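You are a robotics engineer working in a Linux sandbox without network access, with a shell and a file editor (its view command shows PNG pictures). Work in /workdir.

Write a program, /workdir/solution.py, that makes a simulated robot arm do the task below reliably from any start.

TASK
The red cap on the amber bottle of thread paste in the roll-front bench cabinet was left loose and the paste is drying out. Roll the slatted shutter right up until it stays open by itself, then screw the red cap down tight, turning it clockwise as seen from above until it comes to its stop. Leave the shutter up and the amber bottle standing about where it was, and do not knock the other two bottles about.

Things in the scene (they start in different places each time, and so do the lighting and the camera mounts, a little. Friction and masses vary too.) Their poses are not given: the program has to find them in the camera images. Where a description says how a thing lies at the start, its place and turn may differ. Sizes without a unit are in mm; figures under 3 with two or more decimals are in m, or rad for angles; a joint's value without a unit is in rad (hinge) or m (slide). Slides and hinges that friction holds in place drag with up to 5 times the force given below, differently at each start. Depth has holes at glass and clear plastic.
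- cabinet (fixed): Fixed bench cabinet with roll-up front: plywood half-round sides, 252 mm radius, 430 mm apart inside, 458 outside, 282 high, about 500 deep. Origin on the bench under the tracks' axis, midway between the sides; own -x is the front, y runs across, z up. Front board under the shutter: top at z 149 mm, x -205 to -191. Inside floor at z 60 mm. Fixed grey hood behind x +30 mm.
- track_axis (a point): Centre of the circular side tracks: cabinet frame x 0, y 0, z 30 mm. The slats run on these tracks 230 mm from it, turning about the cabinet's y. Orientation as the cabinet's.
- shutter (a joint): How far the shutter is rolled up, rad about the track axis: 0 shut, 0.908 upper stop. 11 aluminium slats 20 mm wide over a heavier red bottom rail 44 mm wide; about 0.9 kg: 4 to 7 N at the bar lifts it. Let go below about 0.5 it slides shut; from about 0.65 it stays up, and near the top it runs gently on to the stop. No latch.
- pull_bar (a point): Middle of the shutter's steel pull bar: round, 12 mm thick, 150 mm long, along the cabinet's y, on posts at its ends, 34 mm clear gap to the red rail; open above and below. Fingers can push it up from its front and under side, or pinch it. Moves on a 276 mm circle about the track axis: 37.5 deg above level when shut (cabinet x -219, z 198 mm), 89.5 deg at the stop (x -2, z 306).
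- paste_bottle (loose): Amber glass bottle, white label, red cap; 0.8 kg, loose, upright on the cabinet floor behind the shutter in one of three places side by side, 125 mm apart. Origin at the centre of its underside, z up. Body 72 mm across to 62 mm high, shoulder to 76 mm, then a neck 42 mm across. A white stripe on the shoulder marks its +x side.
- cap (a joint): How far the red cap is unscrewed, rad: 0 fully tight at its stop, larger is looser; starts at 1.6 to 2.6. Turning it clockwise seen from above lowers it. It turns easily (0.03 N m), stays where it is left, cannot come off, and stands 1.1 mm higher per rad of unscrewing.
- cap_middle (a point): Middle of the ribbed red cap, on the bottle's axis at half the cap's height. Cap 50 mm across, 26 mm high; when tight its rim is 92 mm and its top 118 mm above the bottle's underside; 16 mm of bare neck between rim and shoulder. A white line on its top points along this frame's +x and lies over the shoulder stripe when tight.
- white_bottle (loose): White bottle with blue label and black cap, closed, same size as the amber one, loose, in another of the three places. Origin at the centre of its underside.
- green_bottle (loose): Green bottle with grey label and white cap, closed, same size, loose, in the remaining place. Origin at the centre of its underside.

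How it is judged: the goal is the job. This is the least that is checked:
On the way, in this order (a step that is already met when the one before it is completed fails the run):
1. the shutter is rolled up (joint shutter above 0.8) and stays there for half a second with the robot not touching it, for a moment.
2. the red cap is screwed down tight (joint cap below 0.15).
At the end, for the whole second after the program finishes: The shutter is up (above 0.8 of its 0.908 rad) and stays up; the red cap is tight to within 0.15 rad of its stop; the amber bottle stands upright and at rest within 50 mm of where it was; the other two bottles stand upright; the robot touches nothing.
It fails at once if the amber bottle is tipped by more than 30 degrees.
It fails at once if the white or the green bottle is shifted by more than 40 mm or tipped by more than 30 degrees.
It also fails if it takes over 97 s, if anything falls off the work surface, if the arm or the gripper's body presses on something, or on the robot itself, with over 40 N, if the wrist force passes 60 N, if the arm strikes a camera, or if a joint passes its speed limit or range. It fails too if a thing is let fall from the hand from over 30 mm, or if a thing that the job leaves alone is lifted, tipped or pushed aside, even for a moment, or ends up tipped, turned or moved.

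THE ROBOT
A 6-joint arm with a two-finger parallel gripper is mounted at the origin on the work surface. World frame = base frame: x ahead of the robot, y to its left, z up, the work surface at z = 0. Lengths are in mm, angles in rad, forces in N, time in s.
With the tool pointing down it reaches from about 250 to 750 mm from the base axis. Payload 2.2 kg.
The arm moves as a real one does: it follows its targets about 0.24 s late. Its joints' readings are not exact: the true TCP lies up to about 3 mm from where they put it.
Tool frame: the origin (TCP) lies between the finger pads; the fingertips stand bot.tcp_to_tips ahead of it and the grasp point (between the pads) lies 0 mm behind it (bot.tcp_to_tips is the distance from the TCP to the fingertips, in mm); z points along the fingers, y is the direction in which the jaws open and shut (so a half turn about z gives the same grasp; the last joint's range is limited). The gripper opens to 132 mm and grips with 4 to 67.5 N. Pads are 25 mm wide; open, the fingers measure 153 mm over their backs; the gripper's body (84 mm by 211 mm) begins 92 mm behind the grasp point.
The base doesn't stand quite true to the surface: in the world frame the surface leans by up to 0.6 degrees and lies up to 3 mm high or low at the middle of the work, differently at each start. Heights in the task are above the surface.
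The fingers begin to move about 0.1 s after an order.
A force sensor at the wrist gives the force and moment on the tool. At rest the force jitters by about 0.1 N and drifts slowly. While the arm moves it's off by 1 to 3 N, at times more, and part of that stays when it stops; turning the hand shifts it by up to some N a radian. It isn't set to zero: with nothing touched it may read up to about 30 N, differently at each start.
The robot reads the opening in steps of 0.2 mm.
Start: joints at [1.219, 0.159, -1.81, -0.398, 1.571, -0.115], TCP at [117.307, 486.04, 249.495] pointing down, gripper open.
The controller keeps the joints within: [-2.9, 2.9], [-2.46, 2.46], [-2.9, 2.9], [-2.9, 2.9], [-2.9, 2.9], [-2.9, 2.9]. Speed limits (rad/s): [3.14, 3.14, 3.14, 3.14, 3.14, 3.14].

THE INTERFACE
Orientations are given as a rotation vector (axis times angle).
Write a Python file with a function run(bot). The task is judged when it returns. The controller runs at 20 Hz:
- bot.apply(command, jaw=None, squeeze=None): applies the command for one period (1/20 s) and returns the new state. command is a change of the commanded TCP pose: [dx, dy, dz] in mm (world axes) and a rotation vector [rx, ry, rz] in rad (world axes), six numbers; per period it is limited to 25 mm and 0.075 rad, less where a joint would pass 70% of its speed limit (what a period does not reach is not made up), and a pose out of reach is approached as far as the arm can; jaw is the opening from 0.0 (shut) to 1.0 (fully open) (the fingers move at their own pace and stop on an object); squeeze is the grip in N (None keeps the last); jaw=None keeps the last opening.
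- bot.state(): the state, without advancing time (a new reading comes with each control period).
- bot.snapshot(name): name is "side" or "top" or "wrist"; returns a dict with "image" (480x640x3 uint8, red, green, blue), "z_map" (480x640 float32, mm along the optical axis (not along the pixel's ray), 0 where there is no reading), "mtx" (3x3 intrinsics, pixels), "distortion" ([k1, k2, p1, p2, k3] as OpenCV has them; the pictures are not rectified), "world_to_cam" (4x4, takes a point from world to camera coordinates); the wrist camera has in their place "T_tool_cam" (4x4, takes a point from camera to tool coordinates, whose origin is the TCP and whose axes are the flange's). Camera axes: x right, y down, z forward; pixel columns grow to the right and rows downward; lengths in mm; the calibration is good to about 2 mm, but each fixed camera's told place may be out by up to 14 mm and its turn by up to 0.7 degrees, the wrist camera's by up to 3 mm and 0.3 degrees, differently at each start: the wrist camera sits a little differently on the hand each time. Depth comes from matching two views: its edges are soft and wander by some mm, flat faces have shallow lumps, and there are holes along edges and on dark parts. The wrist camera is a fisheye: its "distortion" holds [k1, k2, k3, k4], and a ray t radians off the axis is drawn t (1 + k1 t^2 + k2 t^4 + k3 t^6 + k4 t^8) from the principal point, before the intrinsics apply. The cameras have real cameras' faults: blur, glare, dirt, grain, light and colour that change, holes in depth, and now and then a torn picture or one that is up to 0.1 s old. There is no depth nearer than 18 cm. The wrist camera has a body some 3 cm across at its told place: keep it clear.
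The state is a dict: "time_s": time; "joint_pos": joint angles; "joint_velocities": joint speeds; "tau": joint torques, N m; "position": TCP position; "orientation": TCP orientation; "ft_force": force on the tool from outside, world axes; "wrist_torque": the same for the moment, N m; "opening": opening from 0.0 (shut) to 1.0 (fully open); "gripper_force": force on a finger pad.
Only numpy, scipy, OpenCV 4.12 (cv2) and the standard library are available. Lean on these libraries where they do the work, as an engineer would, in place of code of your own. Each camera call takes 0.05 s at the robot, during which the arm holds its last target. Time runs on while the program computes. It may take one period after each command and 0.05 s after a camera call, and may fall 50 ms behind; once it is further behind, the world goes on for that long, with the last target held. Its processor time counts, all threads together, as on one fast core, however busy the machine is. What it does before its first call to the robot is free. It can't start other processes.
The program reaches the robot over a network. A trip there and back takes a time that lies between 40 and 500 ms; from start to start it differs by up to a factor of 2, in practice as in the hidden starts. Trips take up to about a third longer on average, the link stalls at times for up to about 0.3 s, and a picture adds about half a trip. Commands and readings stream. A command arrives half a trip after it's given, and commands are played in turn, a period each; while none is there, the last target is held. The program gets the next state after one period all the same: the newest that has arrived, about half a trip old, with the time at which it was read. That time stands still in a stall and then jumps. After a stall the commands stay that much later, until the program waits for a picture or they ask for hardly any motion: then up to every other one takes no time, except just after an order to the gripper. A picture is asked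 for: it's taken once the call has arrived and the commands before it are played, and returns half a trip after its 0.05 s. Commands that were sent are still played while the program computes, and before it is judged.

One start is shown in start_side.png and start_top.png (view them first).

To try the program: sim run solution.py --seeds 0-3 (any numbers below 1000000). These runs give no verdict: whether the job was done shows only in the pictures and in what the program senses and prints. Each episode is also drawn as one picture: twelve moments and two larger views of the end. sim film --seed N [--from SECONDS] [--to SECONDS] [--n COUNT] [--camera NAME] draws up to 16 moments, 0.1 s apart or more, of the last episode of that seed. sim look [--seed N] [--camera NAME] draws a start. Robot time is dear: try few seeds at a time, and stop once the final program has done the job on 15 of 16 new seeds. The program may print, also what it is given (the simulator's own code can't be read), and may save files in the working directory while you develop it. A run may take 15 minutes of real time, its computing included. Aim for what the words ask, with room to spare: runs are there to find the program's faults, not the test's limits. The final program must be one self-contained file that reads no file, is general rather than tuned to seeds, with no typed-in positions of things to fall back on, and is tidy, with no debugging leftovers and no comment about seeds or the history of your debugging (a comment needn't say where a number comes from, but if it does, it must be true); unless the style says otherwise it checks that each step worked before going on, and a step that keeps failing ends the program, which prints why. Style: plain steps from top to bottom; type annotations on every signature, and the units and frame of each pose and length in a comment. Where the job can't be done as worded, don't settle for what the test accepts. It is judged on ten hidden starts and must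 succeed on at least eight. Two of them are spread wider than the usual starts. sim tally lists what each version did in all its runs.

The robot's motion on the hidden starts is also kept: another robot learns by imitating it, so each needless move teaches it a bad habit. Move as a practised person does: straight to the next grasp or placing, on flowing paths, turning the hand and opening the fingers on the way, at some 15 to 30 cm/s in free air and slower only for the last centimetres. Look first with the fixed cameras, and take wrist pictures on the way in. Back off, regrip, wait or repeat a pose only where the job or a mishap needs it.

View /workdir/start_side.png

View /workdir/start_top.png

```bash
cd /workdir; ls -la; sim --help; sim run --help; sim look --help; sim film --help; nproc; python3 -c "import matplotlib; print('mpl')"
```

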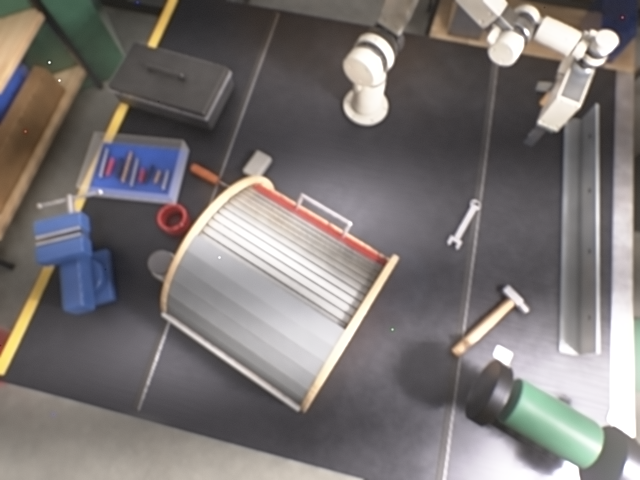

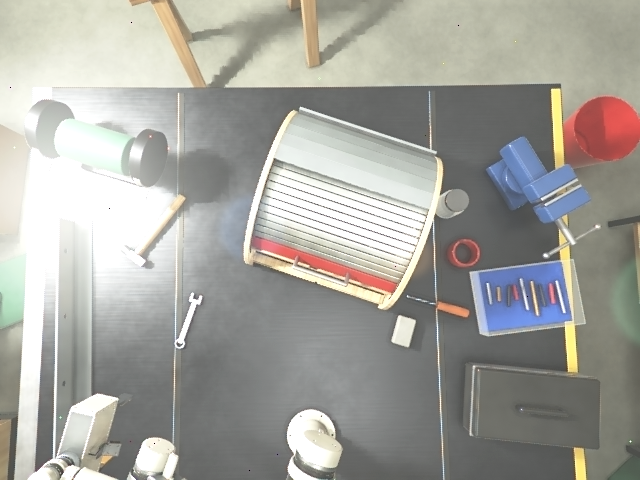

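```text
total 728
drwxr-xr-x  3 agent agent   4096 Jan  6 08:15 .
drwxr-xr-x 23 root  root    4096 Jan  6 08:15 ..
drwxr-xr-x  2 agent agent   4096 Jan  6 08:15 pics
-rw-r--r--  1 agent agent 370018 Jan  1  1970 start_side.png
-rw-r--r--  1 agent agent 356904 Jan  1  1970 start_top.png
usage: sim [-h] {run,look,film,tally} ...

positional arguments:
  {run,look,film,tally}

options:
  -h, --help            show this help message and exit
usage: sim run [-h] [--seeds SEEDS] [--film] program

positional arguments:
  program

options:
  -h, --help     show this help message and exit
  --seeds SEEDS
  --film
usage: sim look [-h] [--seed SEED] [--camera CAMERA]

options:
  -h, --help       show this help message and exit
  --seed SEED
  --camera CAMERA
usage: sim film [-h] [--seed SEED] [--from START] [--to STOP] [--n N]
                [--camera CAMERA]

options:
  -h, --help       show this help message and exit
  --seed SEED
  --from START
  --to STOP
  --n N
  --camera CAMERA
4
Traceback (most recent call last):
  File "<string>", line 1, in <module>
    import matplotlib; print('mpl')
    ^^^^^^^^^^^^^^^^^
ModuleNotFoundError: No module named 'matplotlib'
```

```bash
cd /workdir; for s in 0 1 2 3; do sim look --seed $s; done; sim look --seed 1 --camera wrist; ls -la pics; sim tally; python3 -c "import numpy,scipy,cv2,sys;print(numpy.__version__,scipy.__version__,cv2.__version__,sys.version)"
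```

```text
picture: /workdir/pics/look_1.png
picture: /workdir/pics/look_2.png
picture: /workdir/pics/look_3.png
picture: /workdir/pics/look_4.png
picture: /workdir/pics/look_5.png
total 1804
drwxr-xr-x 2 agent agent   4096 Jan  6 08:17 .
drwxr-xr-x 3 agent agent   4096 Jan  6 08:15 ..
-rw-r--r-- 1 agent agent 367610 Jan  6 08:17 look_1.png
-rw-r--r-- 1 agent agent 349630 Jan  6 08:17 look_2.png
-rw-r--r-- 1 agent agent 371982 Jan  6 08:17 look_3.png
-rw-r--r-- 1 agent agent 384271 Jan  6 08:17 look_4.png
-rw-r--r-- 1 agent agent 357625 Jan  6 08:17 look_5.png
no runs yet
2.3.5 1.16.1 4.12.0 3.13.15 (main, Aug  5 2026, 12:25:43) [GCC 15.3.0]
```

```bash
cd /workdir; python3 -c "
import cv2,numpy as np
a=[cv2.imread(f'pics/look_{i}.png') for i in range(1,6)]
print([x.shape for x in a])
a.append(a[0]*0)
cv2.imwrite('m.png',np.vstack([np.hstack(a[:3]),np.hstack(a[3:])]))"
```

View /workdir/m.png

```text
[(480, 640, 3), (480, 640, 3), (480, 640, 3), (480, 640, 3), (480, 640, 3)]
```

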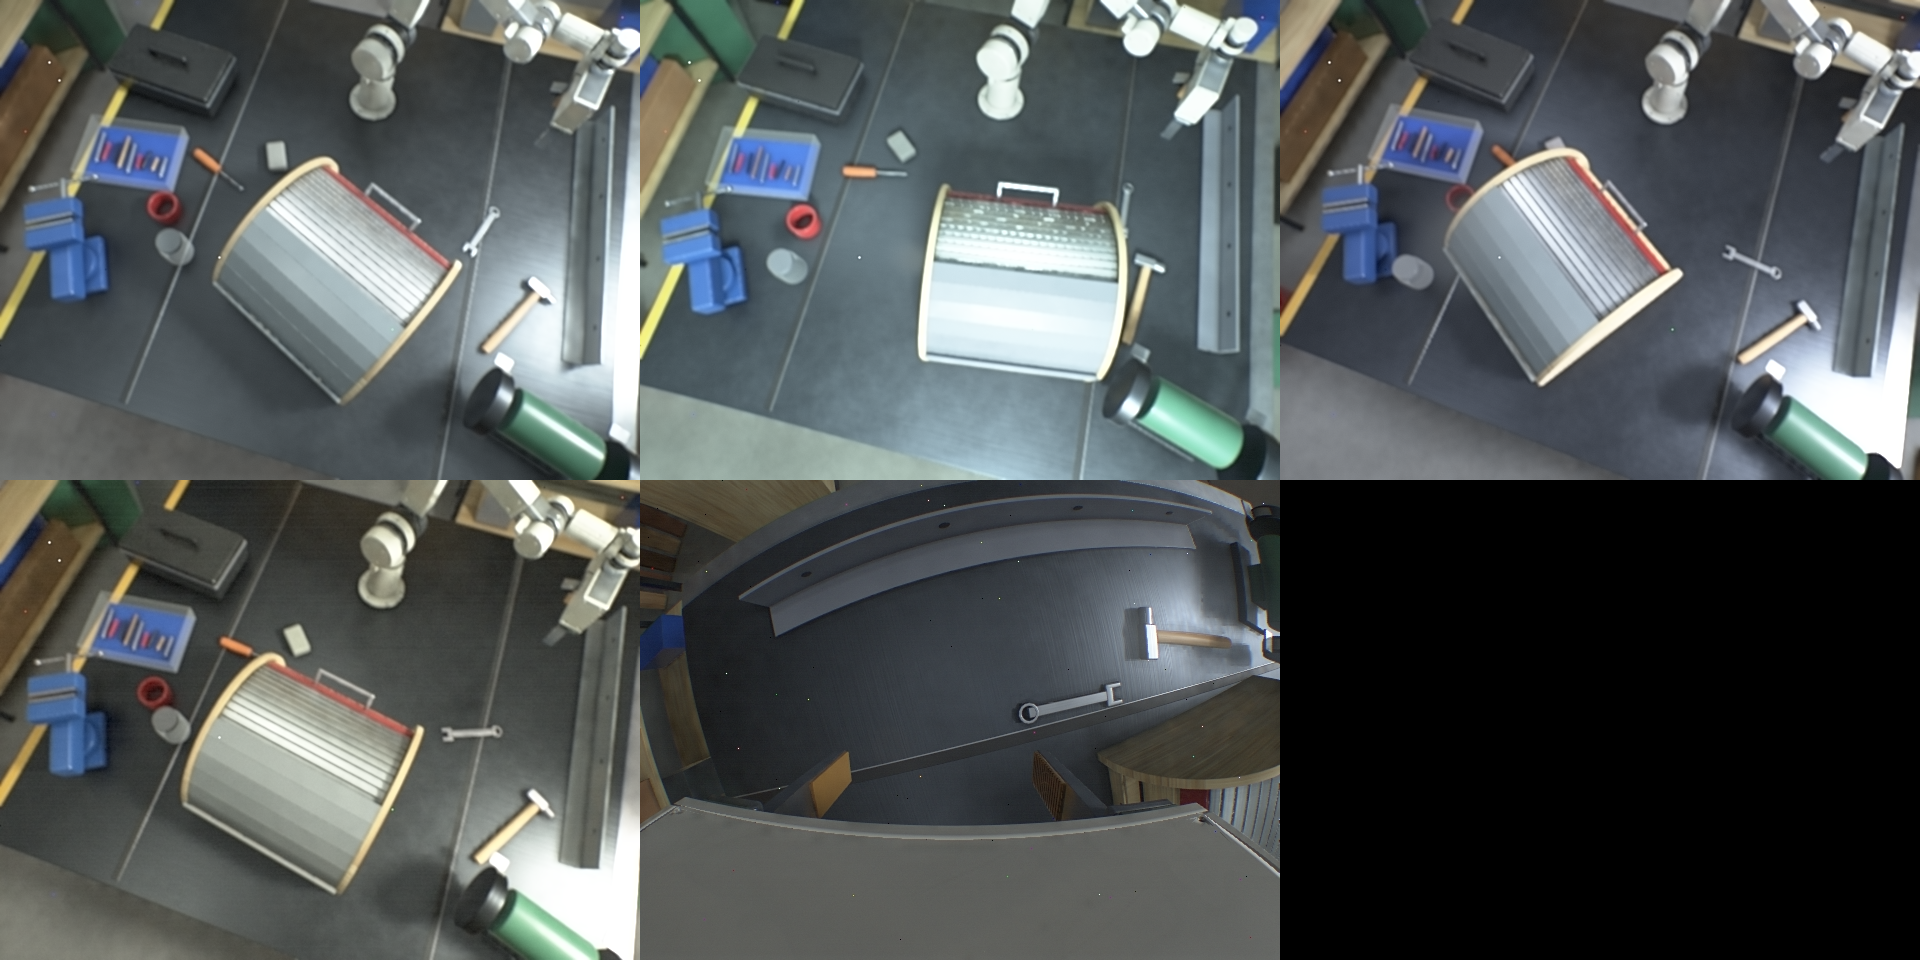

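```bash
cd /workdir; mkdir -p data; cat > probe.py <<'E'
import numpy as np, pickle, time, os
def run(bot):
    d={'tips':bot.tcp_to_tips,'s0':bot.state()}
    print(dir(bot), d)
    for n in ('top','side','wrist'):
        d[n]=bot.snapshot(n); print(n,bot.state()['time_s'],{k:v for k,v in d[n].items() if k not in('image','z_map')})
    log=[]
    k=len(os.listdir('data'))
    def go(c,n,**kw):
        for i in range(n): log.append((c,bot.apply(c,**kw)))
    if k==0:
        go([0,0,8,0,0,0],20,jaw=0.0); go([0]*6,15)
        go([8,-12,0,0,0,-.04],25,jaw=1.0); go([0]*6,15)
        go([0,0,0,0,-.04,0],15); go([0,0,0,.04,0,0],10);go([0,0,0,0,0,-.06],15); go([0]*6,15)
        d['wrist2']=bot.snapshot('wrist');d['s2']=bot.state();d['side2']=bot.snapshot('side');d['top2']=bot.snapshot('top')
    d['log']=log
    pickle.dump(d,open(f'data/p{k}.pkl','wb'))
E
sim run probe.py --seeds 0; sim run probe.py --seeds 1-5 | grep -v '^ ' | cut -c1-150; ls data
```

```text
seed 0: ran (8.98 s)
  peaks (forces smoothed over 0.04 s; joint_speed as a share of its limit): {'wrist_N': 1.83, 'joint_speed': 0.54}
  printed:
    ['PlanningError', '__class__', '__delattr__', '__dict__', '__dir__', '__doc__', '__eq__', '__format__', '__ge__', '__getattribute__', '__getstate__', '__gt__', '__hash__', '__init__', '__init_subclass__', '__le__', '__lt__', '__module__', '__ne__', '__new__', '__reduce__', '__reduce_ex__', '__repr__', '__setattr__', '__sizeof__', '__str__', '__subclasshook__', '__weakref__', 'apply', 'snapshot', 'state', 'tcp_to_tips'] {'tips': 11.0, 's0': {'time_s': 0.0, 'joint_pos': array([ 1.21939782,  0.15946226, -1.81064095, -0.39713335,  1.5708062 ,
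           -0.11460851]), 'joint_velocities': array([ 0.00126904, -0.00064972, -0.00155223, -0.00069073, -0.00180324,
            0.0001111 ]), 'tau': array([-1.98904237e-03, -2.30143698e+01,  1.17535664e+01, -2.99057845e+00,
           -1.46774791e-02,  6.00207342e-03]), 'position': array([117.14452999, 485.59886867, 248.59908302]), 'orientation': array([ 2.46739328,  1.94279551, -0.00291348]), 'ft_force': array([  8.97506917,  17.57405367, -29.45720526]), 'wrist_torque': array([ 0.46382707, -0.55041897, -0.18588913]), 'gripper_force': 0.0, 'opening': 1.0006044122091267}}
    top 0.15 {'mtx': array([[400.1,   0. , 310.3],
           [  0. , 400.1, 248.2],
           [  0. ,   0. ,   1. ]]), 'distortion': array([0.028, 0.   , 0.   , 0.   , 0.   ]), 'world_to_cam': array([[-1.30411600e-02, -9.99906874e-01, -4.02144971e-03,
            -1.66928168e+01],
           [-9.97787398e-01,  1.32755249e-02, -6.51465249e-02,
             5.77680953e+02],
           [ 6.51938449e-02,  3.16296558e-03, -9.97867606e-01,
             1.24341599e+03],
           [ 0.00000000e+00,  0.00000000e+00,  0.00000000e+00,
             1.00000000e+00]])}
    side 0.375 {'mtx': array([[426.58666667,   0.        , 319.5       ],
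           [  0.        , 426.58666667, 239.5       ],
           [  0.        ,   0.        ,   1.        ]]), 'distortion': array([-0.05,  0.06,  0.  ,  0.  ,  0.  ]), 'world_to_cam': array([[-2.72986221e-01,  9.61846117e-01,  1.81816082e-02,
             1.72268275e+02],
           [ 9.09855023e-01,  2.64276961e-01, -3.19877360e-01,
            -4.61374561e+02],
           [-3.12477776e-01, -7.07794841e-02, -9.47284489e-01,
             1.43411406e+03],
           [ 0.00000000e+00,  0.00000000e+00,  0.00000000e+00,
             1.00000000e+00]])}
    wrist 0.55 {'mtx': array([[299.944,   0.   , 315.836],
           [  0.   , 299.948, 250.448],
           [  0.   ,   0.   ,   1.   ]]), 'distortion': array([-2.335e-02, -2.700e-04, -9.000e-05, -5.200e-04]), 'T_tool_cam': array([[ 4.28911817e-04, -9.74950129e-01, -2.22423162e-01,
             6.97449076e+01],
           [ 9.99999827e-01,  3.28672045e-04,  4.87687028e-04,
             9.40307523e+00],
           [-4.02366255e-04, -2.22423333e-01,  9.74950101e-01,
            -1.87096450e+02],
           [ 0.00000000e+00,  0.00000000e+00,  0.00000000e+00,
             1.00000000e+00]])}
seed 0 drawn, picture: /workdir/pics/film_1_0.png
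1 run
seed 1: ran (1.87 s)
seed 2: ran (2.07 s)
seed 3: ran (2.09 s)
seed 4: ran (1.86 s)
seed 5: ran (1.84 s)
5 run
p0.pkl
p1.pkl
p2.pkl
p3.pkl
p4.pkl
p5.pkl
```

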